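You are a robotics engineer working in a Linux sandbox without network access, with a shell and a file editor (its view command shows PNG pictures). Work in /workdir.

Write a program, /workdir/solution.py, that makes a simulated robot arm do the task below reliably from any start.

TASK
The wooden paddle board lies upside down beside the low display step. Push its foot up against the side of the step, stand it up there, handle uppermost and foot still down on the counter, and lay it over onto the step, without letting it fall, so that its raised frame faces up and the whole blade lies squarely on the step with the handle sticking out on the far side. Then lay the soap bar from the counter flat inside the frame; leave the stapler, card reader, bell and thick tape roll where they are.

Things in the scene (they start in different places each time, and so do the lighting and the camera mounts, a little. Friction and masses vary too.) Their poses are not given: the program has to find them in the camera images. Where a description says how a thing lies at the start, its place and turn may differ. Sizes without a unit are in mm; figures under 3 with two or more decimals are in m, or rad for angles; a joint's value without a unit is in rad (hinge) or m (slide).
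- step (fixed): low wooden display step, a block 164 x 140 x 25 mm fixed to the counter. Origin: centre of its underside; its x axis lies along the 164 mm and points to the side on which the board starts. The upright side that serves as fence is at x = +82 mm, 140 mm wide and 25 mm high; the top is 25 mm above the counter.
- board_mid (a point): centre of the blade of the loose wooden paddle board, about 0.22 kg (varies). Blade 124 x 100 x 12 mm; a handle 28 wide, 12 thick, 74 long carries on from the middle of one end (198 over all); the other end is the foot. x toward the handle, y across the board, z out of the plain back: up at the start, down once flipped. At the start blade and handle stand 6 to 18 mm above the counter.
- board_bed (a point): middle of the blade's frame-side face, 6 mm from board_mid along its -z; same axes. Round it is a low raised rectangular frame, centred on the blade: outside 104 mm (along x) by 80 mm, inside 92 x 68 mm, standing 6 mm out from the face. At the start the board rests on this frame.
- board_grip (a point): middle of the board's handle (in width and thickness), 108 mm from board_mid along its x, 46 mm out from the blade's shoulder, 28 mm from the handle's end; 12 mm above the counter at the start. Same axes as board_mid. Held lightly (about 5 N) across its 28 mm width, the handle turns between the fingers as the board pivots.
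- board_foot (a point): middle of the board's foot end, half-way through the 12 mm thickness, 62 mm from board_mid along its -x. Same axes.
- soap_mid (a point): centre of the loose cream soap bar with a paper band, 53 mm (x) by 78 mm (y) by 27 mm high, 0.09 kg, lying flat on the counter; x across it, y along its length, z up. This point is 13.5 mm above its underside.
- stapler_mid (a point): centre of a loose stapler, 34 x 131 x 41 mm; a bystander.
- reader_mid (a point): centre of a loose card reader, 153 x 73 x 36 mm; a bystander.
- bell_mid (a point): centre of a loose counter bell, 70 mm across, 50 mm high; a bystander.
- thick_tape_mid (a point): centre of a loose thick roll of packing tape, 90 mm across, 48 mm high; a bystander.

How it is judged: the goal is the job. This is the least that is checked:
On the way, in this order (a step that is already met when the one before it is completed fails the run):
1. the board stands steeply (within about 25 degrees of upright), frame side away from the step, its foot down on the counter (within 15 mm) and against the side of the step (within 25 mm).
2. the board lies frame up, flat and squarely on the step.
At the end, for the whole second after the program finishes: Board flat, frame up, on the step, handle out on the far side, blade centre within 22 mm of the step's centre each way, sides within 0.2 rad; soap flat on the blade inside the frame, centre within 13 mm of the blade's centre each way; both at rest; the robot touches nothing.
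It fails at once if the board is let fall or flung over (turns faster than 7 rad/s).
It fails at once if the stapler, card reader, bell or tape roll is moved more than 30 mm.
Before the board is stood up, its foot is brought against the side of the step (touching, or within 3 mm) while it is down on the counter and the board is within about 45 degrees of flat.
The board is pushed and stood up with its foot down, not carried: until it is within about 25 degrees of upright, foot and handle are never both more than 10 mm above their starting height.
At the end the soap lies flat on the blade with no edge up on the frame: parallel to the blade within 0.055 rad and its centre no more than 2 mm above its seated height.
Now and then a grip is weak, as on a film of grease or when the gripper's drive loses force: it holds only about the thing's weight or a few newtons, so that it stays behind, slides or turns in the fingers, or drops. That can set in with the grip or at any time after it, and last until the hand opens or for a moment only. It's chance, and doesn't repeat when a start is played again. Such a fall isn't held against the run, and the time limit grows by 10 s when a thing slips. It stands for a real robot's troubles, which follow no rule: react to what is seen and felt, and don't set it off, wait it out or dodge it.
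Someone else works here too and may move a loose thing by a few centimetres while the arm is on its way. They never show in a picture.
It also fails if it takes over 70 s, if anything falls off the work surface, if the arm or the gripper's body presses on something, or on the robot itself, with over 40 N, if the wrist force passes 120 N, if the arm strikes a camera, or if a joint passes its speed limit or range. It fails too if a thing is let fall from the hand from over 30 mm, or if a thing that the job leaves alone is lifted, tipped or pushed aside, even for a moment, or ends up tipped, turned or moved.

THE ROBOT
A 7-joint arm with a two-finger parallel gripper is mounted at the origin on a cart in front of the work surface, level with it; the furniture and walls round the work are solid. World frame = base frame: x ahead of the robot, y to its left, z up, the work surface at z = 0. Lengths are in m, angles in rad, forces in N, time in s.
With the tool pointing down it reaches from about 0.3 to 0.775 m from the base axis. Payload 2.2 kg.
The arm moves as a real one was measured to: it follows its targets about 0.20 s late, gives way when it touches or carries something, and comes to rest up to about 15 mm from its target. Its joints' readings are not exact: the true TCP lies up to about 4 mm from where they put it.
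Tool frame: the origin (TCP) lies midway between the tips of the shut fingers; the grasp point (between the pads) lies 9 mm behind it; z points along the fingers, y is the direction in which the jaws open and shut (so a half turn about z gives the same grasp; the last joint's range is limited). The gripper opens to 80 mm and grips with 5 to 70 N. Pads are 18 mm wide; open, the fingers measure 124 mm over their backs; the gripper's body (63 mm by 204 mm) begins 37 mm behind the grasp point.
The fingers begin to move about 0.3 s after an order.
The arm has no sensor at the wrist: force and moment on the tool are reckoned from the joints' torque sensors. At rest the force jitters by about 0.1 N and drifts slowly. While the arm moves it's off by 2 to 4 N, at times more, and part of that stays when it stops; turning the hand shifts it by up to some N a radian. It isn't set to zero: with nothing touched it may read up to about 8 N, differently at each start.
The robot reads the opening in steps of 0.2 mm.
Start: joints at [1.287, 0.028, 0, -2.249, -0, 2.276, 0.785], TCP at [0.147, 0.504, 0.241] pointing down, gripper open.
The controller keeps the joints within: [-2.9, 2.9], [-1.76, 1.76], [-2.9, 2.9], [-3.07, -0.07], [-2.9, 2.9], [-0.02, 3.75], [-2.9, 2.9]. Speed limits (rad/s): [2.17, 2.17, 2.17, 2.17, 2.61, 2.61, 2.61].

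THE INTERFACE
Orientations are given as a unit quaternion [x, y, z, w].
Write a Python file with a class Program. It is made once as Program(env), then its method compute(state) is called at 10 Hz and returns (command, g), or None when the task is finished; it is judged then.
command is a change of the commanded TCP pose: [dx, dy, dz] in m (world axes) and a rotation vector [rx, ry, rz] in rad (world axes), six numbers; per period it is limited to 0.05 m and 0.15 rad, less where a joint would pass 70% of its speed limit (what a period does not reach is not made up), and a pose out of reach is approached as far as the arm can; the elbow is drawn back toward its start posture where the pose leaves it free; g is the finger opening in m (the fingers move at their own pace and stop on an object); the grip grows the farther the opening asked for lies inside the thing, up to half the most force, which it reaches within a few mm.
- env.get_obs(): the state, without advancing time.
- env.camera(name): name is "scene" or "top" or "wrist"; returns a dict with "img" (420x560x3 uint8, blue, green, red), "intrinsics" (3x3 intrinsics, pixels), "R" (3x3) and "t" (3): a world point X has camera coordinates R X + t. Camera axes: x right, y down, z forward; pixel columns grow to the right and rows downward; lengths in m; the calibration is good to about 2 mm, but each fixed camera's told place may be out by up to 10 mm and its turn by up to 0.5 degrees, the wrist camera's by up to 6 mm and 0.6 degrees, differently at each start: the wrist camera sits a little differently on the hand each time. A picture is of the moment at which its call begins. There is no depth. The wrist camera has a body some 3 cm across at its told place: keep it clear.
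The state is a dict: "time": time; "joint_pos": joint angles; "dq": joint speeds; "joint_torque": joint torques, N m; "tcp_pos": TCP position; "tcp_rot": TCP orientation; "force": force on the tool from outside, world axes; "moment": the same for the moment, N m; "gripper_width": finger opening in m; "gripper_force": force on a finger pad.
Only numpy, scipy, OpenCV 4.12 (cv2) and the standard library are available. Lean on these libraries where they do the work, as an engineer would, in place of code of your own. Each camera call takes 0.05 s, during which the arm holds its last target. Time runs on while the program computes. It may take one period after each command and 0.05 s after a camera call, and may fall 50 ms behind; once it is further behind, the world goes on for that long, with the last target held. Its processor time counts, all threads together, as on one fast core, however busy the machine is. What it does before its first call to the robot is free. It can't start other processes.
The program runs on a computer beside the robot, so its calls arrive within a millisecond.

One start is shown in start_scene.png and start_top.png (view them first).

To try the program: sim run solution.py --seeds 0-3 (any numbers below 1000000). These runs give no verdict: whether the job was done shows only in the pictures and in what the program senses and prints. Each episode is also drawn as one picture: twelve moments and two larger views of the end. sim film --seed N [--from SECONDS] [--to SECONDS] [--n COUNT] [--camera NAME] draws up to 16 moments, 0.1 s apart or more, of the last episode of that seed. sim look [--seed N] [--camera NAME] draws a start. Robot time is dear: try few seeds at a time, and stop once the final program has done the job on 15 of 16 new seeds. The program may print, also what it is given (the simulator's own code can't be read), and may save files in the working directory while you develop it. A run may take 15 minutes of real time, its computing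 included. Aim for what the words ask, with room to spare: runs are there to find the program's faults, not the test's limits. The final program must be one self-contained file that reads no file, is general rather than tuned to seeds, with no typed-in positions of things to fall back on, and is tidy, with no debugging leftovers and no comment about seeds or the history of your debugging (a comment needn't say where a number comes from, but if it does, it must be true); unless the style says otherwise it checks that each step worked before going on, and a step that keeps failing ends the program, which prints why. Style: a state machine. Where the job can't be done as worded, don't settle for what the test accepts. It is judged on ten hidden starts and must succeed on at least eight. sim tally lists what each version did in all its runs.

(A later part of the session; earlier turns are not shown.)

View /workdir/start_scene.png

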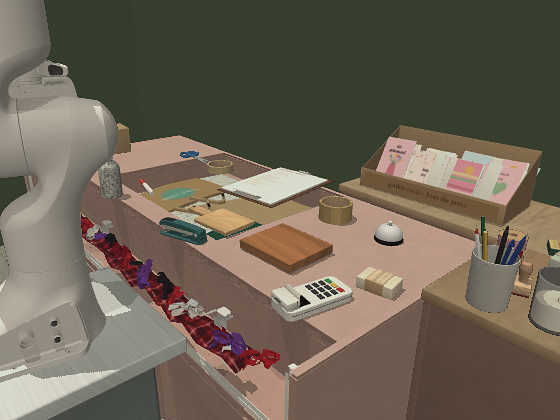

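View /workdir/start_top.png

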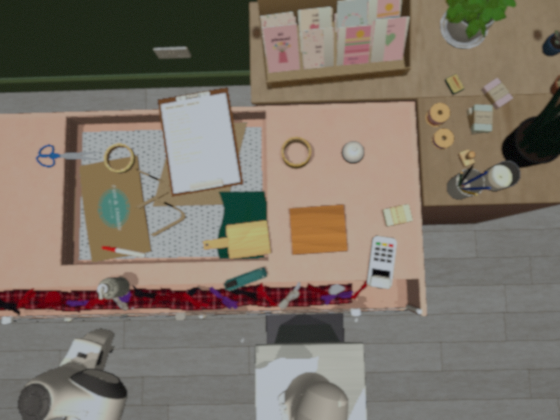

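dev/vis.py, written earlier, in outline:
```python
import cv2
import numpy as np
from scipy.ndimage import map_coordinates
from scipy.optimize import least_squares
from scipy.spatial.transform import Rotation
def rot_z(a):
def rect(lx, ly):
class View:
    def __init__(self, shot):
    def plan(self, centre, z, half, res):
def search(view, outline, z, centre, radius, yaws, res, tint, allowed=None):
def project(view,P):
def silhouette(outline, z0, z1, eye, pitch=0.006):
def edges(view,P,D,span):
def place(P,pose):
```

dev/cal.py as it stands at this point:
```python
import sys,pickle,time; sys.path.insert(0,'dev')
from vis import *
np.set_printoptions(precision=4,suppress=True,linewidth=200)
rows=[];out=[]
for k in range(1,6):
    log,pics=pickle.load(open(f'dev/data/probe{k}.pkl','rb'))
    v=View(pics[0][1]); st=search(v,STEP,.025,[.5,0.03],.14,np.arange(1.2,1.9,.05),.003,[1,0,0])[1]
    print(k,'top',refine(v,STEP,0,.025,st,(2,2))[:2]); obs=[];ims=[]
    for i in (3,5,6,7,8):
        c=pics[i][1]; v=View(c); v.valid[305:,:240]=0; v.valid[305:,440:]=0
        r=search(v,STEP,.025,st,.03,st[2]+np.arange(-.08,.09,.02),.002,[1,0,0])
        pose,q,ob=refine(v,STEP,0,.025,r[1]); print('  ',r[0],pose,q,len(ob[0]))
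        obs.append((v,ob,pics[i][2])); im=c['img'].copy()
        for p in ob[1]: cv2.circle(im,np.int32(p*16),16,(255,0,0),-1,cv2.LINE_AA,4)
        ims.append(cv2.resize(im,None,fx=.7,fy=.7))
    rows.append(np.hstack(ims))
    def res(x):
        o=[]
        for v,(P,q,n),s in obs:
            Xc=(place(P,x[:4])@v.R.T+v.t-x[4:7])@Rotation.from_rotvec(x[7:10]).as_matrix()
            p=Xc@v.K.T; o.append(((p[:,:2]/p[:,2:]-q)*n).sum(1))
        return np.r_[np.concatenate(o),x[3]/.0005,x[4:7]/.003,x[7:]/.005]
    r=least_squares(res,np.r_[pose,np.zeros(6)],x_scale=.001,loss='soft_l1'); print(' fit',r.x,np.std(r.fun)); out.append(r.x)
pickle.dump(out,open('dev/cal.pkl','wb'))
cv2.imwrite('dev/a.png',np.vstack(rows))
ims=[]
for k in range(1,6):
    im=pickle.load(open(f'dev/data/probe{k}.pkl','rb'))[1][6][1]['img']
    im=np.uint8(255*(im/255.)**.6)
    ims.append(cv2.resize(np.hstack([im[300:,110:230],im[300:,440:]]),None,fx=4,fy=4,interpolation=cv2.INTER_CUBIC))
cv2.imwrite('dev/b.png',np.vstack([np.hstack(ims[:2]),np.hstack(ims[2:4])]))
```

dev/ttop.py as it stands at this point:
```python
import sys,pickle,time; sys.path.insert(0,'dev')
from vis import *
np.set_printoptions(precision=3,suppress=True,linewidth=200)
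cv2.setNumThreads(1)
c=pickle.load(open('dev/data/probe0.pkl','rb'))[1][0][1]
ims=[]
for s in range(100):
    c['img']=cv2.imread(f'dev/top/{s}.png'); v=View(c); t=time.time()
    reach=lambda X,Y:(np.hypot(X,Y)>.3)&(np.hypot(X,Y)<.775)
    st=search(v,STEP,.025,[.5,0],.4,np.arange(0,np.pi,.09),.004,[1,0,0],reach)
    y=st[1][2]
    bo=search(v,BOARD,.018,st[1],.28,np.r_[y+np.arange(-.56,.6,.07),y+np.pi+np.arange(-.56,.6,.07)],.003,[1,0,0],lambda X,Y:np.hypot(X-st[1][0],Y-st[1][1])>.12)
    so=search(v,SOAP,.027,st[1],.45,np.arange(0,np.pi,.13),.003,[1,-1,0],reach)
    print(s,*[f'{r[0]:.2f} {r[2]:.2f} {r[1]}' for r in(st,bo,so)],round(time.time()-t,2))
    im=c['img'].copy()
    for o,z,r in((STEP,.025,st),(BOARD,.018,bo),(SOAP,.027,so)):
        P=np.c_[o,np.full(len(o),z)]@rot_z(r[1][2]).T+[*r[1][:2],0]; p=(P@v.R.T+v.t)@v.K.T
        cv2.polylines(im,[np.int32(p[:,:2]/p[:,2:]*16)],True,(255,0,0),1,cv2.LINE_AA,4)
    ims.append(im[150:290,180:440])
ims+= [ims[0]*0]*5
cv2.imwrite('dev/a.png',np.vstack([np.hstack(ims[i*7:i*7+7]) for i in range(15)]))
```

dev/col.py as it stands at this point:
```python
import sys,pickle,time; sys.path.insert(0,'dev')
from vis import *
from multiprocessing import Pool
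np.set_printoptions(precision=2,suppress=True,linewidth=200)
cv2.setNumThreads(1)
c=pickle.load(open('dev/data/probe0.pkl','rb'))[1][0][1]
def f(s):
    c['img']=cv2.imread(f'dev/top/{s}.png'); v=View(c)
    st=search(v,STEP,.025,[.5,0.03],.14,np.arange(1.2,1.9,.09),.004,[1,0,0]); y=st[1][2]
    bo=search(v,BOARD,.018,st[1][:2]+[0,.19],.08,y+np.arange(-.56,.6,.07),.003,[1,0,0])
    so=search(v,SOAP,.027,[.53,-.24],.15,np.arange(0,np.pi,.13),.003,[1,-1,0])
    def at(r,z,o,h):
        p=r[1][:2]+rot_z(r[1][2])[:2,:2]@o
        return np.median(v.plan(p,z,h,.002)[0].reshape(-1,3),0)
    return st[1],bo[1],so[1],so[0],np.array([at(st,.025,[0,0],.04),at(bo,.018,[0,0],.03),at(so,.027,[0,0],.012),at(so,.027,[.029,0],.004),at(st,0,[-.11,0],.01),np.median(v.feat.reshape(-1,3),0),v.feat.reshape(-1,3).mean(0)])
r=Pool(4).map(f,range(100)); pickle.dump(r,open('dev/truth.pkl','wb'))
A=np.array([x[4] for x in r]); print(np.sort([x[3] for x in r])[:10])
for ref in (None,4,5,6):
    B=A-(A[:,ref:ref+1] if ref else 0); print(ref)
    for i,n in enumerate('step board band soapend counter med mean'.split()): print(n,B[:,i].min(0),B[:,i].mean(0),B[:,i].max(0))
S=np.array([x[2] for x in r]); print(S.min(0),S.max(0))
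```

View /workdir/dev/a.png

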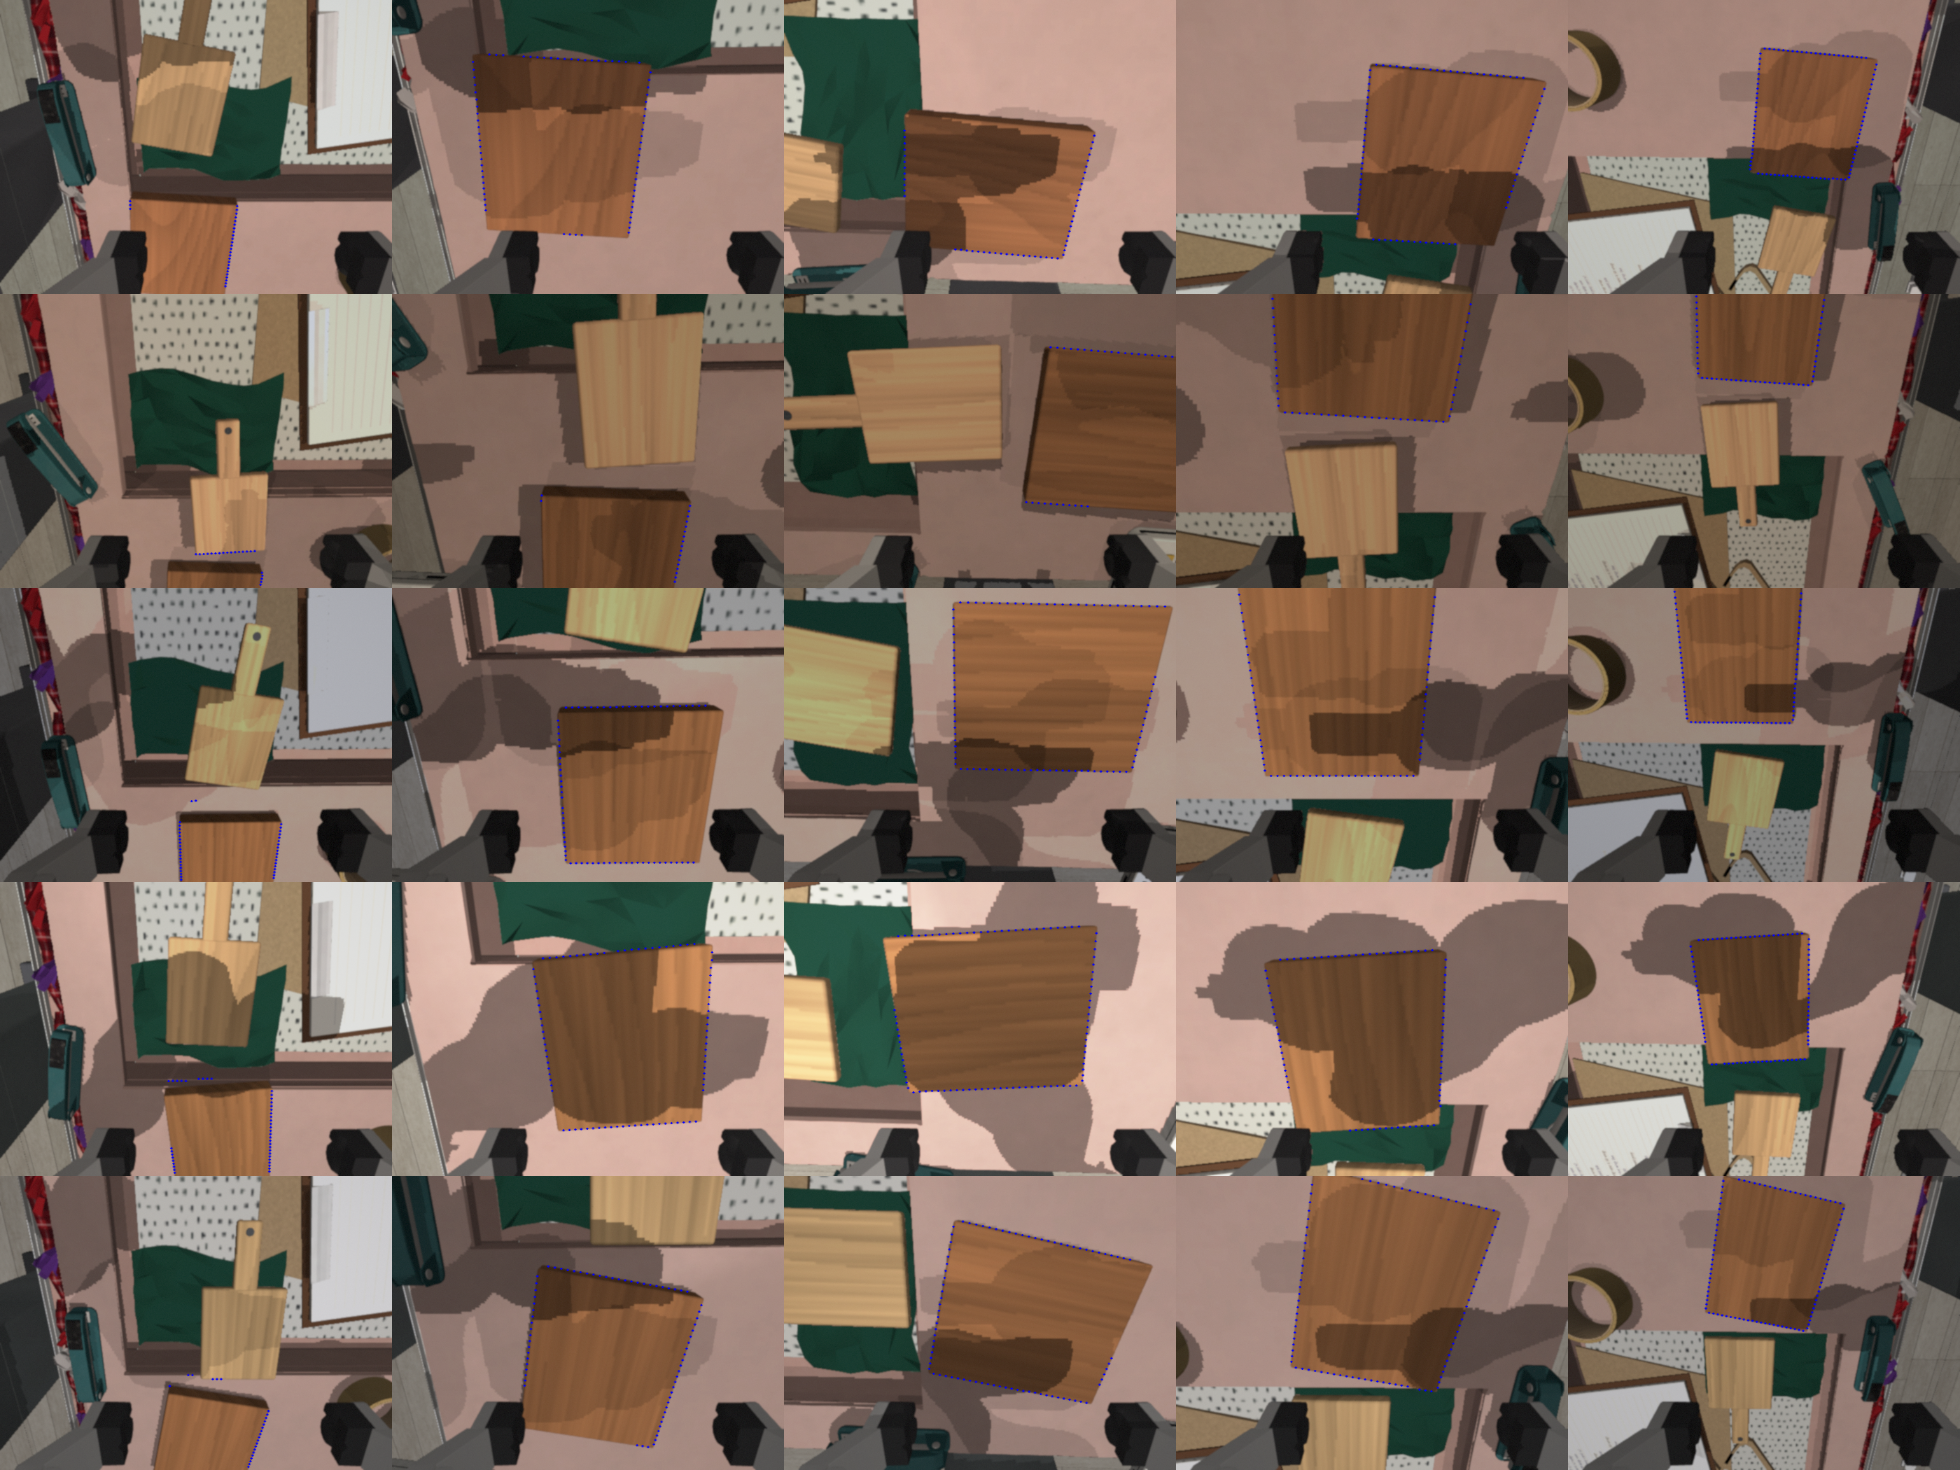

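```bash
cd /workdir && cat > dev/vis.py <<'E'
from collections import namedtuple

import cv2
import numpy as np
from scipy.optimize import least_squares
from scipy.spatial.transform import Rotation

def rot_z(a):
    c, s = np.cos(a), np.sin(a)
    return np.array([[c, -s, 0], [s, c, 0], [0, 0, 1.0]])

def rect(lx, ly):
    return np.array([[lx, ly], [-lx, ly], [-lx, -ly], [lx, -ly]]) / 2

Shape = namedtuple("Shape", "outline height tint spread")
STEP = Shape(rect(0.164, 0.140), 0.025, (0.47, 0.34), (0.2, 0.12))
SOAP = Shape(rect(0.078, 0.053), 0.027, (0.07, 0.0), (0.08, 0.06))
BOARD = Shape(np.array([[-62, -50], [62, -50], [62, -14], [136, -14], [136, 14], [62, 14], [62, 50], [-62, 50]]) / 1000,
              0.012, (0.30, 0.13), (0.12, 0.10))
Fit = namedtuple("Fit", "pos yaw score support")

def silhouette(shape, eye, pitch):
    points, along = [], []
    for a, b in zip(np.roll(shape.outline, 1, 0), shape.outline):
        length = np.linalg.norm(b - a)
        d = (b - a) / length
        facing = np.dot(eye[:2] - a, [d[1], -d[0]]) > 0
        s = np.linspace(0.005, length - 0.005, max(2, int(length / pitch)))
        points.append(np.c_[a + s[:, None] * d, np.full(len(s), 0.001 if facing else shape.height - 0.001)])
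        along.append(np.tile([*d, 0], (len(s), 1)))
    return np.vstack(points), np.vstack(along)

class View:
    def __init__(self, shot, white=None):
        self.K, self.R, self.t = (np.array(shot[k], float) for k in ("intrinsics", "R", "t"))
        b, g, r = cv2.split(np.log(cv2.GaussianBlur(shot["img"].astype(np.float32), (0, 0), 0.7) + 6))
        self.feat = cv2.merge([g - b, r - g, 0.12 * (r + g + b)])
        self.white = np.median(self.feat[::4, ::4], axis=(0, 1)) if white is None else white
        self.feat -= self.white
        self.valid = np.ones(b.shape, np.uint8)

    @property
    def eye(self):
        return -self.R.T @ self.t

    def project(self, points):
        q = (points @ self.R.T + self.t) @ self.K.T
        return q[:, :2] / q[:, 2:]

    def plan(self, centre, z, half, res):
        n = int(half / res)
        corner = np.array(centre[:2]) - n * res
        H = self.K @ np.c_[self.R[:, :2] * res, self.R @ np.r_[corner, z] + self.t]
        feat, valid = (cv2.warpPerspective(a, H, (2 * n + 1, 2 * n + 1), flags=f | cv2.WARP_INVERSE_MAP)
                       for a, f in ((self.feat, cv2.INTER_LINEAR), (self.valid, cv2.INTER_NEAREST)))
        grid = np.dstack(np.meshgrid(*(c + res * np.arange(2 * n + 1) for c in corner)))
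        return feat, cv2.erode(valid, np.ones((5, 5))).astype(np.float32), grid

    @staticmethod
    def likeness(feat, shape):
        d = (feat[..., :2] - np.float32(shape.tint)) / np.float32(shape.spread)
        return np.exp(-0.5 * (d * d).sum(-1))

    def candidates(self, shape, base, count):
        res = 0.004
        feat, valid, grid = self.plan((0.4, 0), base + shape.height, 0.6, res)
        like = self.likeness(feat, shape) * valid * (feat[..., 2] > -0.3)
        size = int(np.sqrt(cv2.contourArea(np.float32(shape.outline))) / res) | 1
        blob = cv2.blur(like, (size, size)) - cv2.blur(like, (2 * size + 1, 2 * size + 1))
        reach = np.linalg.norm(grid, axis=2)
        peak = (blob == cv2.dilate(blob, np.ones((size, size)))) & (reach > 0.3) & (reach < 0.78) & (grid[..., 0] > 0.2)
        return grid[peak][np.argsort(-blob[peak])[:count]]

    def search(self, shape, base, centre, radius, yaws, res):
        top = base + shape.height
        k = int((np.linalg.norm(shape.outline, axis=1).max() + 0.025) / res)
        feat, valid, grid = self.plan(centre, top, radius + (k + 1) * res, res)
        gx, gy = cv2.Sobel(feat, -1, 1, 0, scale=0.25), cv2.Sobel(feat, -1, 0, 1, scale=0.25)
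        jxx, jxy, jyy = ((a * b).sum(2) for a, b in ((gx, gx), (gx, gy), (gy, gy)))
        like = self.likeness(feat, shape) * valid
        eye = self.eye - [*centre[:2], base]
        best = (-np.inf, None, None)
        for yaw in yaws:
            c, s = float(np.cos(yaw)), float(np.sin(yaw))
            ex, ey = (np.sqrt(np.abs(a * a * jxx + 2 * a * b * jxy + b * b * jyy)) for a, b in ((c, s), (-s, c)))
            points, along = silhouette(shape, eye @ rot_z(yaw), res / 2)
            rays = points @ rot_z(yaw).T - eye
            cells = (eye + rays * (shape.height - eye[2]) / rays[:, 2:])[:, :2] / res + k
            cells = np.clip(np.round(cells), 0, 2 * k).astype(np.int32)
            rim = np.zeros((2 * k + 1, 2 * k + 1), np.float32)
            np.add.at(rim, (cells[:, 1], cells[:, 0]), (np.abs(along[:, 1]) - np.abs(along[:, 0])) / len(cells))
            inside = cv2.fillPoly(np.zeros_like(rim), [cells], 1)
            ring = cv2.dilate(inside, np.ones((3, 3)), iterations=int(0.01 / res)) - inside
            score = (cv2.matchTemplate((ex - ey) / (ex + ey + 0.06) * valid, rim, cv2.TM_CCORR)
                     + 0.5 * cv2.matchTemplate(like, inside / inside.sum() - ring / ring.sum(), cv2.TM_CCORR))
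            _, high, _, (i, j) = cv2.minMaxLoc(score)
            if high > best[0]:
                best = (high, grid[j + k, i + k], yaw)
        return Fit(np.r_[best[1], base], best[2], best[0], 0.0)

    def edges(self, points, along, span):
        p = self.project(points)
        t = self.project(points + 0.001 * along) - p
        t /= np.linalg.norm(t, axis=1, keepdims=True)
        n = t[:, ::-1] * [1, -1]
        across, aside = np.arange(-span - 2, span + 3), np.arange(-3, 4)
        q = p[:, None, None] + across[:, None, None] * n[:, None, None] + aside[:, None] * t[:, None, None]
        q = np.float32(q).reshape(len(p), -1, 2)
        profile = cv2.remap(self.feat, q, None, cv2.INTER_LINEAR).reshape(len(p), len(across), len(aside), 3).mean(2)
        seen = cv2.remap(self.valid, q, None, cv2.INTER_NEAREST).min(1) > 0
        slope = np.linalg.norm(profile[:, 2:] - profile[:, :-2], axis=2)
        mid = slope[:, 1:-1]
        peak = (mid >= slope[:, :-2]) & (mid >= slope[:, 2:])
        i = (np.minimum(mid, 0.15) * peak * np.exp(-0.5 * (across[2:-2] / span) ** 2)).argmax(1)
        row = np.arange(len(p))
        lo, top, hi = (slope[row, i + j] for j in range(3))
        offset = across[i + 2] + np.clip(0.5 * (lo - hi) / np.minimum(lo - 2 * top + hi, -1e-6), -0.5, 0.5)
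        return p + offset[:, None] * n, n, seen & peak[row, i] & (top > 0.025), seen

    def refine(self, shape, fit, spans=(6, 3, 2), z_sigma=0.003):
        x = x0 = np.r_[fit.pos, fit.yaw]
        for span in spans:
            points, along = silhouette(shape, (self.eye - x[:3]) @ rot_z(x[3]), 0.005)
            q, n, ok, seen = self.edges(points @ rot_z(x[3]).T + x[:3], along @ rot_z(x[3]).T, span)

            def misfit(y):
                miss = ((self.project(points[ok] @ rot_z(y[3]).T + y[:3]) - q[ok]) * n[ok]).sum(1)
                return np.r_[miss, (y - x0) / [0.01, 0.01, z_sigma, 0.1]]
            result = least_squares(misfit, x, loss="soft_l1", f_scale=0.4, x_scale=[1e-3, 1e-3, 1e-3, 1e-2], max_nfev=10)
            x = result.x
        inl=np.abs(result.fun[:-4]) < 1.5
        self.obs=(points[ok][inl],q[ok][inl],n[ok][inl])
        return Fit(x[:3], x[3], fit.score, inl.sum() / max(seen.sum(), 1))
E
cat > dev/cal.py <<'E'
import sys,pickle,time; sys.path.insert(0,'dev')
from vis import *
np.set_printoptions(precision=4,suppress=True,linewidth=200)
rows=[];out=[]
for k in range(1,6):
    log,pics=pickle.load(open(f'dev/data/probe{k}.pkl','rb'))
    v=View(pics[0][1]); w=v.white; st=v.search(STEP,0,v.candidates(STEP,0,1)[0],.03,np.arange(1.2,1.9,.05),.003)
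    print(k,'top',st); obs=[];ims=[]
    for i in (3,5,6,7,8):
        c=pics[i][1]; v=View(c,w); v.valid[305:,:240]=0; v.valid[305:,440:]=0
        r=v.search(STEP,0,st.pos,.03,st.yaw+np.arange(-.08,.09,.02),.002)
        r=v.refine(STEP,r); ob=v.obs; print('  ',r,len(ob[0]),np.abs(pics[i][2]['dq']).max())
        obs.append((v,ob,pics[i][2])); im=c['img'].copy()
    def res(x):
        o=[]
        for v,(P,q,n),s in obs:
            Xc=((P@rot_z(x[3]).T+x[:3])@v.R.T+v.t-x[4:7])@Rotation.from_rotvec(x[7:10]).as_matrix()
            p=Xc@v.K.T; o.append(((p[:,:2]/p[:,2:]-q)*n).sum(1))
        return np.r_[np.concatenate(o),x[2]/.0005,x[4:7]/.003,x[7:]/.005]
    r=least_squares(res,np.r_[r.pos,r.yaw,np.zeros(6)],x_scale=.001,loss='soft_l1'); print(' fit',r.x,np.std(r.fun)); out.append(r.x)
pickle.dump(out,open('dev/cal.pkl','wb'))
E
python3 dev/cal.py
cat > dev/ttop.py <<'E'
import sys,pickle,time; sys.path.insert(0,'dev')
from vis import *
np.set_printoptions(precision=3,suppress=True,linewidth=200)
cv2.setNumThreads(1)
c=pickle.load(open('dev/data/probe0.pkl','rb'))[1][0][1]
T=pickle.load(open('dev/truth.pkl','rb'))
for s in range(100):
    c['img']=cv2.imread(f'dev/top/{s}.png'); t=time.time(); v=View(c); o=[]
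    for sh,b,n,yaws,res,tr in((STEP,0,2,np.arange(0,np.pi,.1),.005,T[s][0]),(SOAP,0,6,np.arange(0,np.pi,.2),.003,T[s][2])):
        r=[v.search(sh,b,p,.02,yaws,res) for p in v.candidates(sh,b,n)]
        i=np.argsort([-x.score for x in r]); e=np.linalg.norm(r[i[0]].pos[:2]-tr[:2])
        o.append(f'rank {i[0]} {r[i[0]].score:.2f} {r[i[1]].score:.2f} err {e:.3f}'+(' ***'+str(r[i[0]].pos) if e>.01 else ''))
    print(s,*o,round(time.time()-t,2))
E
python3 dev/ttop.py
```

```text
1 top Fit(pos=array([0.472, 0.047, 0.   ]), yaw=np.float64(1.5000000000000002), score=1.2016674280166626, support=0.0)
   Fit(pos=array([ 0.4759,  0.0437, -0.0034]), yaw=np.float64(1.489930318669792), score=0.5487545728683472, support=np.float64(1.0)) 61 0.10820726628323549
   Fit(pos=array([ 0.4754,  0.047 , -0.0037]), yaw=np.float64(1.4955918355966442), score=0.865614652633667, support=np.float64(0.9702970297029703)) 98 0.06527651253083552
   Fit(pos=array([ 0.4697,  0.0432, -0.0032]), yaw=np.float64(1.4953019292836174), score=0.8420813083648682, support=np.float64(0.7722772277227723)) 78 0.06422597646176374
   Fit(pos=array([ 0.4667,  0.0476, -0.0029]), yaw=np.float64(1.4966408167174459), score=0.9349377155303955, support=np.float64(1.0)) 110 0.06649113590113086
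   Fit(pos=array([ 0.4678,  0.045 , -0.004 ]), yaw=np.float64(1.4916533371429361), score=1.0057356357574463, support=np.float64(1.0)) 120 0.05339952478510775
 fit [ 0.471   0.0475 -0.0002  1.4841 -0.0054 -0.0038 -0.002  -0.0147  0.0049  0.0144] 1.229349688909881
2 top Fit(pos=array([ 0.515, -0.08 ,  0.   ]), yaw=np.float64(1.5500000000000003), score=1.0469348430633545, support=0.0)
   Fit(pos=array([ 0.5194, -0.087 ,  0.    ]), yaw=np.float64(1.499499467257461), score=0.2653679847717285, support=np.float64(1.0)) 31 0.1081343622701472
   Fit(pos=array([ 0.5209, -0.0847,  0.0006]), yaw=np.float64(1.512270941325046), score=0.5253183841705322, support=np.float64(1.0)) 49 0.06558341813439028
   Fit(pos=array([ 0.523 , -0.0764,  0.0002]), yaw=np.float64(1.511821984806615), score=0.6541081666946411, support=np.float64(1.0)) 62 0.06348121119500089
   Fit(pos=array([ 0.5305, -0.077 ,  0.0013]), yaw=np.float64(1.5174445951651976), score=0.5924853086471558, support=np.float64(1.0)) 62 0.06631731912527412
   Fit(pos=array([ 0.5324, -0.08  ,  0.0013]), yaw=np.float64(1.512538732981133), score=0.611762285232544, support=np.float64(1.0)) 64 0.05370814628392737
 fit [ 0.5258 -0.0811  0.0001  1.5104  0.0007 -0.0034  0.0009  0.0002  0.0157  0.0052] 1.0849790401385548
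3 top Fit(pos=array([0.536, 0.004, 0.   ]), yaw=np.float64(1.6000000000000003), score=1.166536569595337, support=0.0)
   Fit(pos=array([ 0.5446, -0.0054, -0.0027]), yaw=np.float64(1.5630995056633241), score=0.7170971035957336, support=np.float64(0.9571428571428572)) 67 0.1088573285473815
   Fit(pos=array([ 0.5448, -0.0069, -0.0031]), yaw=np.float64(1.5668952794173217), score=0.9798737168312073, support=np.float64(1.0)) 103 0.06480427393436594
   Fit(pos=array([ 0.5542, -0.0048, -0.0028]), yaw=np.float64(1.5686760017412011), score=1.1417582035064697, support=np.float64(1.0)) 120 0.06379361936655704
   Fit(pos=array([ 0.5551, -0.0146, -0.0022]), yaw=np.float64(1.5728445410404226), score=0.8998745083808899, support=np.float64(1.0)) 88 0.06651041978573465
   Fit(pos=array([ 0.5569, -0.0176, -0.0023]), yaw=np.float64(1.5680137973935724), score=0.943352222442627, support=np.float64(1.0)) 90 0.052807651832777684
 fit [ 0.5497 -0.0111 -0.      1.561   0.0038  0.0029 -0.0006 -0.0068  0.0064  0.0092] 0.7850181352133663
4 top Fit(pos=array([0.52 , 0.052, 0.   ]), yaw=np.float64(1.6500000000000004), score=1.1376839876174927, support=0.0)
   Fit(pos=array([0.532 , 0.0334, 0.0018]), yaw=np.float64(1.6405457562467622), score=0.8070681691169739, support=np.float64(1.0)) 67 0.10837518703195753
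   Fit(pos=array([0.5332, 0.0378, 0.0018]), yaw=np.float64(1.6436031937853974), score=1.0174388885498047, support=np.float64(0.9905660377358491)) 105 0.06580899326868751
   Fit(pos=array([0.5297, 0.0453, 0.0019]), yaw=np.float64(1.6389876124821552), score=1.117070198059082, support=np.float64(1.0)) 120 0.06419547183973809
   Fit(pos=array([0.5369, 0.0494, 0.0019]), yaw=np.float64(1.6423426217569137), score=1.0078736543655396, support=np.float64(0.9900990099009901)) 100 0.06638583213211151
   Fit(pos=array([0.5388, 0.0473, 0.0021]), yaw=np.float64(1.6389475315753468), score=1.1693799495697021, support=np.float64(0.9833333333333333)) 118 0.05260137115732613
 fit [ 0.5353  0.0433  0.0001  1.6419 -0.0009 -0.007   0.0001 -0.0038  0.0111  0.0015] 1.187292249980998
5 top Fit(pos=array([0.511, 0.02 , 0.   ]), yaw=np.float64(1.4000000000000001), score=1.182743787765503, support=0.0)
   Fit(pos=array([ 0.5114,  0.0094, -0.    ]), yaw=np.float64(1.367005764588633), score=0.5835816860198975, support=np.float64(1.0)) 49 0.10787331310433929
   Fit(pos=array([ 0.5134,  0.0092, -0.0031]), yaw=np.float64(1.3751993645277902), score=1.0010778903961182, support=np.float64(1.0)) 101 0.06571633884581808
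   Fit(pos=array([ 0.5188,  0.0095, -0.0032]), yaw=np.float64(1.3755000011425285), score=1.0585397481918335, support=np.float64(0.9482758620689655)) 110 0.06379892965708847
   Fit(pos=array([ 0.5184,  0.0042, -0.0032]), yaw=np.float64(1.3761691230080628), score=1.051213264465332, support=np.float64(0.9910714285714286)) 111 0.06666281377652872
   Fit(pos=array([ 0.5194,  0.0008, -0.0049]), yaw=np.float64(1.3742162313855162), score=1.1219103336334229, support=np.float64(1.0)) 117 0.05318584402647386
 fit [ 0.5157  0.0063 -0.0001  1.3655  0.0025 -0.0009 -0.0013 -0.016   0.001   0.0105] 1.2684255366344934
0 rank 0 1.18 0.41 err 0.002 rank 0 0.67 0.42 err 0.003 0.99
1 rank 0 1.22 0.33 err 0.002 rank 0 0.72 0.45 err 0.001 0.95
2 rank 0 1.13 0.36 err 0.002 rank 0 0.70 0.44 err 0.003 1.02
3 rank 0 1.17 0.43 err 0.002 rank 0 0.71 0.43 err 0.002 0.99
4 rank 0 1.20 0.38 err 0.002 rank 2 0.57 0.49 err 0.003 1.01
5 rank 0 1.15 0.38 err 0.002 rank 4 0.46 0.37 err 0.836 ***[0.334 0.58  0.   ] 1.09
6 rank 0 1.11 0.43 err 0.005 rank 0 0.59 0.49 err 0.001 1.1
7 rank 0 1.19 0.35 err 0.002 rank 0 0.78 0.53 err 0.003 0.97
8 rank 0 1.19 0.34 err 0.002 rank 5 0.52 0.42 err 0.002 0.99
9 rank 0 1.12 0.39 err 0.002 rank 0 0.77 0.51 err 0.001 0.99
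10 rank 0 1.06 0.42 err 0.002 rank 0 0.71 0.48 err 0.002 0.98
11 rank 0 1.20 0.44 err 0.002 rank 0 0.78 0.44 err 0.001 1.23
12 rank 0 1.15 0.47 err 0.002 rank 0 0.78 0.52 err 0.001 1.25
13 rank 0 1.16 0.40 err 0.002 rank 0 0.70 0.41 err 0.001 0.98
14 rank 0 1.18 0.42 err 0.002 rank 0 0.75 0.43 err 0.003 1.08
15 rank 0 1.17 0.37 err 0.002 rank 2 0.47 0.43 err 0.985 ***[0.341 0.585 0.   ] 1.25
16 rank 0 1.18 0.42 err 0.002 rank 0 0.68 0.50 err 0.002 1.28
17 rank 0 1.19 0.31 err 0.002 rank 0 0.71 0.50 err 0.004 1.28
18 rank 0 1.15 0.45 err 0.002 rank 0 0.76 0.43 err 0.003 1.36
19 rank 0 1.17 0.32 err 0.002 rank 0 0.66 0.51 err 0.002 1.22
20 rank 0 1.19 0.40 err 0.002 rank 0 0.69 0.38 err 0.005 1.25
21 rank 0 1.17 0.31 err 0.002 rank 0 0.71 0.52 err 0.001 1.3
22 rank 0 1.15 0.42 err 0.003 rank 0 0.60 0.51 err 0.002 1.24
23 rank 0 1.17 0.35 err 0.002 rank 0 0.74 0.42 err 0.003 1.24
24 rank 0 1.18 0.43 err 0.005 rank 2 0.47 0.40 err 0.381 ***[0.556 0.102 0.   ] 1.11
25 rank 0 1.08 0.18 err 0.002 rank 0 0.74 0.46 err 0.004 1.07
26 rank 0 1.11 0.36 err 0.002 rank 0 0.70 0.53 err 0.003 1.24
27 rank 0 1.18 0.29 err 0.002 rank 0 0.69 0.52 err 0.003 1.15
28 rank 0 1.21 0.22 err 0.002 rank 0 0.74 0.45 err 0.002 1.09
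29 rank 0 1.19 0.24 err 0.002 rank 0 0.64 0.51 err 0.002 1.1
30 rank 0 1.19 0.45 err 0.002 rank 0 0.75 0.39 err 0.002 1.11
31 rank 0 1.15 0.30 err 0.004 rank 0 0.69 0.50 err 0.003 1.13
32 rank 0 1.20 0.43 err 0.002 rank 5 0.44 0.41 err 0.328 ***[0.662 0.109 0.   ] 1.26
33 rank 0 1.17 0.45 err 0.002 rank 0 0.70 0.43 err 0.005 1.29
34 rank 0 1.14 0.34 err 0.002 rank 0 0.69 0.51 err 0.004 1.28
35 rank 0 1.12 0.29 err 0.002 rank 0 0.71 0.48 err 0.003 1.23
36 rank 0 1.15 0.38 err 0.002 rank 0 0.70 0.49 err 0.003 1.2
37 rank 0 1.13 0.44 err 0.002 rank 0 0.71 0.51 err 0.003 1.12
38 rank 0 1.20 0.40 err 0.002 rank 0 0.74 0.52 err 0.003 1.12
39 rank 0 1.19 0.36 err 0.004 rank 0 0.71 0.52 err 0.003 1.26
40 rank 0 1.13 0.43 err 0.002 rank 0 0.69 0.54 err 0.004 1.12
41 rank 0 1.06 0.45 err 0.002 rank 0 0.68 0.39 err 0.001 1.18
42 rank 0 1.14 0.40 err 0.002 rank 0 0.73 0.50 err 0.001 1.23
43 rank 0 1.16 0.35 err 0.002 rank 0 0.69 0.55 err 0.002 1.26
44 rank 0 1.16 0.44 err 0.002 rank 0 0.69 0.48 err 0.004 1.22
45 rank 0 1.18 0.42 err 0.002 rank 0 0.74 0.44 err 0.003 1.1
46 rank 0 1.19 0.39 err 0.002 rank 0 0.75 0.51 err 0.002 1.1
47 rank 0 1.17 0.44 err 0.002 rank 0 0.68 0.50 err 0.004 1.14
48 rank 0 1.15 0.34 err 0.002 rank 0 0.74 0.48 err 0.001 1.12
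49 rank 0 1.20 0.37 err 0.002 rank 0 0.76 0.52 err 0.004 1.08
50 rank 0 1.14 0.45 err 0.003 rank 0 0.73 0.42 err 0.005 1.08
51 rank 0 1.12 0.38 err 0.002 rank 3 0.56 0.49 err 0.003 0.96
52 rank 0 1.15 0.43 err 0.002 rank 0 0.71 0.41 err 0.004 1.05
53 rank 0 1.20 0.46 err 0.002 rank 0 0.73 0.41 err 0.004 1.04
54 rank 0 1.11 0.27 err 0.002 rank 0 0.69 0.50 err 0.001 1.09
55 rank 0 1.17 0.42 err 0.003 rank 0 0.78 0.50 err 0.003 1.05
56 rank 0 1.17 0.43 err 0.002 rank 0 0.71 0.44 err 0.001 1.01
57 rank 0 1.16 0.29 err 0.002 rank 0 0.69 0.51 err 0.003 1.02
58 rank 0 1.11 0.31 err 0.002 rank 0 0.64 0.51 err 0.004 1.08
59 rank 0 1.16 0.37 err 0.002 rank 0 0.71 0.51 err 0.002 1.02
60 rank 0 1.17 0.33 err 0.002 rank 0 0.75 0.52 err 0.003 1.06
61 rank 0 1.17 0.41 err 0.002 rank 0 0.77 0.51 err 0.001 1.15
62 rank 0 1.20 0.26 err 0.002 rank 0 0.68 0.52 err 0.002 1.22
63 rank 0 1.11 0.43 err 0.002 rank 0 0.66 0.52 err 0.001 1.1
64 rank 0 1.19 0.44 err 0.002 rank 2 0.52 0.48 err 0.003 0.99
65 rank 0 1.12 0.42 err 0.002 rank 0 0.67 0.48 err 0.003 1.04
66 rank 0 1.15 0.41 err 0.002 rank 0 0.75 0.53 err 0.002 0.97
67 rank 0 1.17 0.39 err 0.002 rank 0 0.80 0.55 err 0.004 0.98
68 rank 0 1.08 0.38 err 0.003 rank 0 0.77 0.48 err 0.006 0.98
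69 rank 0 1.12 0.42 err 0.002 rank 0 0.72 0.54 err 0.005 0.98
70 rank 0 1.11 0.36 err 0.002 rank 0 0.69 0.54 err 0.001 0.98
71 rank 0 1.03 0.30 err 0.002 rank 0 0.59 0.48 err 0.001 0.95
72 rank 0 1.15 0.30 err 0.002 rank 0 0.70 0.41 err 0.001 0.96
73 rank 0 1.14 0.36 err 0.002 rank 0 0.71 0.49 err 0.003 0.96
74 rank 0 1.16 0.45 err 0.002 rank 0 0.74 0.47 err 0.002 0.95
75 rank 0 1.12 0.25 err 0.004 rank 0 0.62 0.50 err 0.002 1.09
76 rank 0 1.14 0.43 err 0.006 rank 0 0.71 0.53 err 0.002 0.98
77 rank 0 1.15 0.25 err 0.002 rank 0 0.71 0.53 err 0.004 1.0
78 rank 0 1.17 0.45 err 0.002 rank 0 0.65 0.47 err 0.001 1.0
79 rank 0 0.99 0.33 err 0.001 rank 0 0.66 0.45 err 0.001 0.99
80 rank 0 1.20 0.31 err 0.002 rank 0 0.71 0.50 err 0.001 0.96
81 rank 0 1.10 0.42 err 0.002 rank 0 0.75 0.37 err 0.003 0.96
82 rank 0 1.13 0.42 err 0.003 rank 0 0.56 0.48 err 0.000 1.04
83 rank 0 1.19 0.37 err 0.002 rank 0 0.69 0.51 err 0.005 1.05
84 rank 0 1.13 0.23 err 0.002 rank 0 0.72 0.54 err 0.004 1.17
85 rank 0 1.13 0.30 err 0.002 rank 0 0.67 0.46 err 0.004 1.16
86 rank 0 1.10 0.40 err 0.002 rank 0 0.73 0.38 err 0.002 1.05
87 rank 0 1.16 0.45 err 0.002 rank 0 0.72 0.47 err 0.003 1.06
88 rank 0 1.19 0.45 err 0.002 rank 0 0.69 0.30 err 0.004 1.11
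89 rank 0 1.19 0.43 err 0.002 rank 0 0.76 0.54 err 0.004 1.16
90 rank 0 0.97 0.24 err 0.002 rank 0 0.72 0.45 err 0.004 1.11
91 rank 0 1.19 0.43 err 0.004 rank 0 0.77 0.51 err 0.004 1.03
92 rank 0 1.12 0.32 err 0.002 rank 0 0.72 0.49 err 0.004 1.05
93 rank 0 1.08 0.38 err 0.002 rank 0 0.70 0.48 err 0.002 1.08
94 rank 0 1.14 0.45 err 0.002 rank 0 0.78 0.52 err 0.004 1.17
95 rank 0 1.21 0.35 err 0.002 rank 3 0.54 0.37 err 0.002 1.11
96 rank 0 1.08 0.47 err 0.002 rank 0 0.73 0.41 err 0.004 1.13
97 rank 0 1.09 0.23 err 0.002 rank 0 0.73 0.45 err 0.003 1.15
98 rank 0 1.12 0.40 err 0.002 rank 0 0.57 0.49 err 0.001 1.1
99 rank 0 1.09 0.31 err 0.002 rank 0 0.72 0.52 err 0.003 1.24
```

```bash
cd /workdir && for s in $(seq 12 59); do f=$(sim look --seed $s --camera wrist | sed 's/picture: //'); mv $f dev/wr/$s.png; done; rm pics/look*
cat > dev/fing.py <<'E'
import sys,pickle,time; sys.path.insert(0,'dev')
from vis import *
np.set_printoptions(precision=4,suppress=True,linewidth=200)
P=[pickle.load(open(f'dev/data/probe{k}.pkl','rb'))[1] for k in range(6)]
n,c,st=P[1][2]; K=np.array(c['intrinsics'])
H=Rotation.from_quat(st['tcp_rot']).as_matrix(); Rc=np.array(c['R'])@H; C=H.T@(-np.array(c['R']).T@c['t']-st['tcp_pos'])
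def proj(X,d):
    q=(X-C-d[:3])@(Rotation.from_rotvec([0,0,d[3]]).as_matrix()@Rc).T@K.T; return q[:,:2]/q[:,2:]
# hand-read corners of the first probe picture
L=np.array([[380,123],[250,121],[196,270],[213,272],[241,478]])/4-.375+[110,300]
R=np.array([[190,126],[345,124],[475,270],[460,272],[398,478]])/4-.375+[440,300]
def model(x): return np.array([[.0088,x[0],0],[.0088,x[1],0],[.0088,x[2],x[3]],[.0088,x[4],x[3]],[x[5],x[4],x[3]]])
def res(x):
    M=model(x); return np.r_[(proj(M[1:]*[1,-1,1],x[6:])-L[1:]).ravel(),(proj(M[1:],x[6:])-R[1:]).ravel(),x[8]/.001,(x[0]-.042)*1e3]
r=least_squares(res,[.042,.05,.05,-.018,.05,-.008,0,0,0,0],x_scale=.001); print(r.x,r.fun); M=model(r.x)
def find(imgs,M):
    f=0
    for im in imgs:
        g=np.log(cv2.GaussianBlur(im.mean(2,dtype=np.float32),(0,0),1.)+6); G=cv2.merge([cv2.Sobel(g,-1,1,0),cv2.Sobel(g,-1,0,1)])
        f=f+G/(np.linalg.norm(G,axis=2,keepdims=True)+.5)/len(imgs)
    f=cv2.copyMakeBorder(f,0,80,0,80,cv2.BORDER_CONSTANT); out=[];sc=[]
    for side in(-1,1):
        p=proj(M*[1,side,1],np.zeros(4)); o=np.floor(p.min(0)).astype(int); ker=np.zeros((*(np.ptp(p,axis=0)[::-1].astype(int)+3),2),np.float32)
        for a,b in zip(p[:-1],p[1:]):
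            n=np.linalg.norm(b-a); cells=np.round(np.linspace(a,b,int(n))-o).astype(int); ker[cells[:,1],cells[:,0]]=side*(b-a)[::-1]*[1,-1]/n
        s=cv2.matchTemplate(f[o[1]-35:o[1]+35+ker.shape[0],o[0]-35:o[0]+35+ker.shape[1]],ker/np.linalg.norm(ker,axis=2).sum(),cv2.TM_CCORR)
        _,hi,_,loc=cv2.minMaxLoc(s); out.append(p.mean(0)+loc-35); sc.append(hi)
    r=least_squares(lambda d:np.concatenate([proj(M*[1,s,1],d).mean(0)-o for s,o in zip((-1,1),out)]),np.zeros(4),x_scale=.001)
    return r.x,sc
D=[find([cv2.imread(f'dev/wr/{s}.png')],M) for s in range(60)]
d=np.array([x[0] for x in D]); print(d.mean(0),d.std(0),d.min(0),d.max(0),np.sort(np.array([x[1] for x in D]).ravel())[:8])
print(np.sort(np.linalg.norm(d[:,:3]-d[:,:3].mean(0),axis=1)))
cal=pickle.load(open('dev/cal.pkl','rb'))
for k in range(1,6):
    print(k,'bundle',cal[k-1][4:7]@Rc,cal[k-1][7:])
    for i in (2,3,4,6): print('  ',*find([P[k][i][1]['img']],M))
print(M)
E
python3 dev/fing.py
```

```text
[ 0.042   0.0501  0.0498 -0.0145  0.0488 -0.0085  0.0013 -0.0039  0.      0.0001] [-0.006   0.3468  0.383   0.2554 -0.1089 -0.2438 -0.286  -0.1662 -0.0058 -0.3434  0.3825  0.3461  0.3699 -0.1547 -0.7949 -0.0528  0.      0.    ]
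[0.0008 0.0001 0.0025 0.0008] [0.0029 0.0023 0.0028 0.0045] [-0.0041 -0.0047 -0.0029 -0.0085] [0.0058 0.005  0.0069 0.0102] [0.3526 0.3797 0.388  0.4357 0.4469 0.4896 0.537  0.5439]
[0.0021 0.0023 0.0024 0.0025 0.0026 0.0026 0.0028 0.0028 0.003  0.0031 0.0034 0.0034 0.0034 0.0035 0.0035 0.0037 0.0037 0.0038 0.0038 0.0039 0.0039 0.004  0.004  0.0041 0.0042 0.0042 0.0043 0.0043
 0.0044 0.0044 0.0044 0.0045 0.0045 0.0045 0.0045 0.0046 0.0047 0.0048 0.0048 0.005  0.005  0.0051 0.0052 0.0052 0.0053 0.0056 0.0057 0.0057 0.0057 0.0058 0.0059 0.006  0.0061 0.0062 0.0063 0.0064
 0.0065 0.0065 0.0066 0.0069]
1 bundle [ 0.0043 -0.0054 -0.0004] [-0.0147  0.0049  0.0144]
   [ 0.0011 -0.0041  0.0004  0.0027] [0.7930448055267334, 0.7512022256851196]
   [ 0.0015 -0.0042 -0.      0.0028] [0.7946128845214844, 0.7963188886642456]
   [ 0.0015 -0.0042 -0.      0.0028] [0.7978253960609436, 0.7761614322662354]
   [ 0.0015 -0.0042 -0.      0.0028] [0.7665801644325256, 0.7941281795501709]
2 bundle [0.0028 0.0007 0.002 ] [0.0002 0.0157 0.0052]
   [ 0.0037  0.0035  0.0029 -0.0055] [0.6578589677810669, 0.625443696975708]
   [ 0.004   0.0037  0.0028 -0.0082] [0.6363883018493652, 0.685460090637207]
   [ 0.004   0.0034  0.0028 -0.0028] [0.6319925785064697, 0.6948642134666443]
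   [ 0.0039  0.0035  0.0027 -0.0055] [0.6450077891349792, 0.6850733757019043]
3 bundle [-0.0025  0.0038 -0.0016] [-0.0068  0.0064  0.0092]
   [-0.0032  0.0045 -0.     -0.0054] [0.772993803024292, 0.7415472269058228]
   [-0.0028  0.0045 -0.0005 -0.0055] [0.7831168174743652, 0.7798334360122681]
   [-0.0026  0.0043 -0.0007 -0.0055] [0.7707052230834961, 0.7677338123321533]
   [-0.0026  0.0043 -0.0007 -0.0055] [0.7664036750793457, 0.7783761024475098]
4 bundle [ 0.0065 -0.0009  0.0027] [-0.0038  0.0111  0.0015]
   [0.005  0.0005 0.0041 0.0053] [0.6085638403892517, 0.5608722567558289]
   [0.0055 0.0003 0.0037 0.0081] [0.6029196977615356, 0.6096205711364746]
   [0.0055 0.0003 0.0037 0.0081] [0.5897629857063293, 0.6001619100570679]
   [0.0057 0.0004 0.0037 0.0054] [0.6154155731201172, 0.6021928191184998]
5 bundle [ 0.0013  0.0025 -0.0009] [-0.016   0.001   0.0105]
   [-0.0009  0.0025 -0.0001  0.    ] [0.7898355722427368, 0.7640585899353027]
   [-0.0005  0.0025 -0.0005  0.    ] [0.7960821390151978, 0.7749072909355164]
   [-0.0007  0.0023 -0.0003  0.0028] [0.7846584320068359, 0.7784959077835083]
   [-0.0005  0.0022 -0.0008  0.0028] [0.7681957483291626, 0.7949588298797607]
[[ 0.0088  0.042   0.    ]
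 [ 0.0088  0.0501  0.    ]
 [ 0.0088  0.0498 -0.0145]
 [ 0.0088  0.0488 -0.0145]
 [-0.0085  0.0488 -0.0145]]
```

```bash
cd /workdir && python3 - <<'E'
s=open('dev/vis.py').read()
s=s.replace('"outline height tint spread"','"outline height patch tint spread"')
s=s.replace("0.025, (0.47","0.025, rect(0.164, 0.140), (0.47").replace("0.027, (0.07, 0.0), (0.08, 0.06)","0.027, rect(0.040, 0.053), (0.12, 0.02), (0.055, 0.06)").replace("0.012, (0.30","0.012, rect(0.124, 0.100), (0.30")
s=s.replace("np.float32(shape.outline))) / res","np.float32(shape.patch))) / res")
s=s.replace("cv2.fillPoly(np.zeros_like(rim), [cells], 1)","cv2.fillPoly(np.zeros_like(rim), [np.int32(np.round(shape.patch @ rot_z(yaw)[:2, :2].T / res + k))], 1)")
open('dev/vis.py','w').write(s)
E
python3 dev/ttop.py | awk '{print $1,$9,$10,$11,$13,$14,$15,$16}' | sort -k3 -n | head -14;  
cat > dev/x.py <<'E'
import sys,pickle,time; sys.path.insert(0,'dev')
from vis import *
np.set_printoptions(precision=4,suppress=True,linewidth=200)
ims=[]
for k in range(1,6):
    P=pickle.load(open(f'dev/data/probe{k}.pkl','rb'))[1]
    t=View(P[0][1]); v=View(P[9][1],t.white); v.valid[305:,:240]=0; v.valid[305:,440:]=0
    s=max((t.search(SOAP,0,p,.02,np.arange(0,np.pi,.2),.003) for p in t.candidates(SOAP,0,5)),key=lambda f:f.score)
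    t0=time.time(); f=v.search(SOAP,0,s.pos,.06,s.yaw+np.arange(-.8,.81,.1),.002); f=v.refine(SOAP,f); print(s,f,time.time()-t0,sep='\n')
    v.feat=P[9][1]['img']; ims.append(v.plan(f.pos,.03,.1,.0005)[0])
cv2.imwrite('dev/a.png',np.hstack(ims))
P=pickle.load(open(f'dev/data/probe0.pkl','rb'))[1]
cv2.imwrite('dev/b.png',cv2.resize(np.hstack([P[0][1]['img'][100:300,360:],P[1][1]['img'][170:370,360:]]),None,fx=4,fy=4,interpolation=cv2.INTER_CUBIC))
E
python3 dev/x.py
```

View /workdir/dev/a.png

View /workdir/dev/b.png

```text
15 1 0.51 0.37 0.148 ***[ 0.45 -0.26
71 1 0.52 0.37 0.001 0.95  
24 0 0.53 0.34 0.003 1.05  
32 0 0.58 0.29 0.001 1.08  
19 0 0.60 0.33 0.002 1.02  
63 0 0.61 0.36 0.002 0.96  
29 0 0.62 0.27 0.003 0.96  
58 0 0.62 0.33 0.002 0.95  
75 0 0.62 0.32 0.001 1.06  
64 0 0.63 0.27 0.001 0.94  
79 0 0.63 0.28 0.002 0.96  
85 0 0.63 0.34 0.004 1.16  
27 0 0.64 0.29 0.001 0.99  
8 0 0.64 0.38 0.002 1.25  
Fit(pos=array([ 0.465, -0.244,  0.   ]), yaw=np.float64(1.4000000000000001), score=0.6458643078804016, support=0.0)
Fit(pos=array([ 0.4332, -0.2289, -0.0072]), yaw=np.float64(1.2924759307113334), score=0.6075254678726196, support=np.float64(0.98))
0.3313155174255371
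Fit(pos=array([ 0.511, -0.255,  0.   ]), yaw=np.float64(2.4000000000000004), score=0.7471943497657776, support=0.0)
Fit(pos=array([ 0.5169, -0.252 , -0.0015]), yaw=np.float64(2.374980420742271), score=0.7793368697166443, support=np.float64(0.88))
0.3097043037414551
Fit(pos=array([ 0.51 , -0.264,  0.   ]), yaw=np.float64(1.6), score=0.5170942544937134, support=0.0)
Fit(pos=array([ 0.4913, -0.2939, -0.0057]), yaw=np.float64(1.5213820982207342), score=0.7820618152618408, support=np.float64(0.84))
0.33670949935913086
Fit(pos=array([ 0.484, -0.284,  0.   ]), yaw=np.float64(1.6), score=0.6661383509635925, support=0.0)
Fit(pos=array([ 0.4939, -0.2919, -0.001 ]), yaw=np.float64(1.6121306001906281), score=0.695685088634491, support=np.float64(0.88))
0.29296326637268066
Fit(pos=array([ 0.587, -0.235,  0.   ]), yaw=np.float64(2.6), score=0.7397626638412476, support=0.0)
Fit(pos=array([ 0.5922, -0.2483, -0.0038]), yaw=np.float64(2.531130749159524), score=0.6923079490661621, support=np.float64(0.8409090909090909))
0.2794947624206543
```

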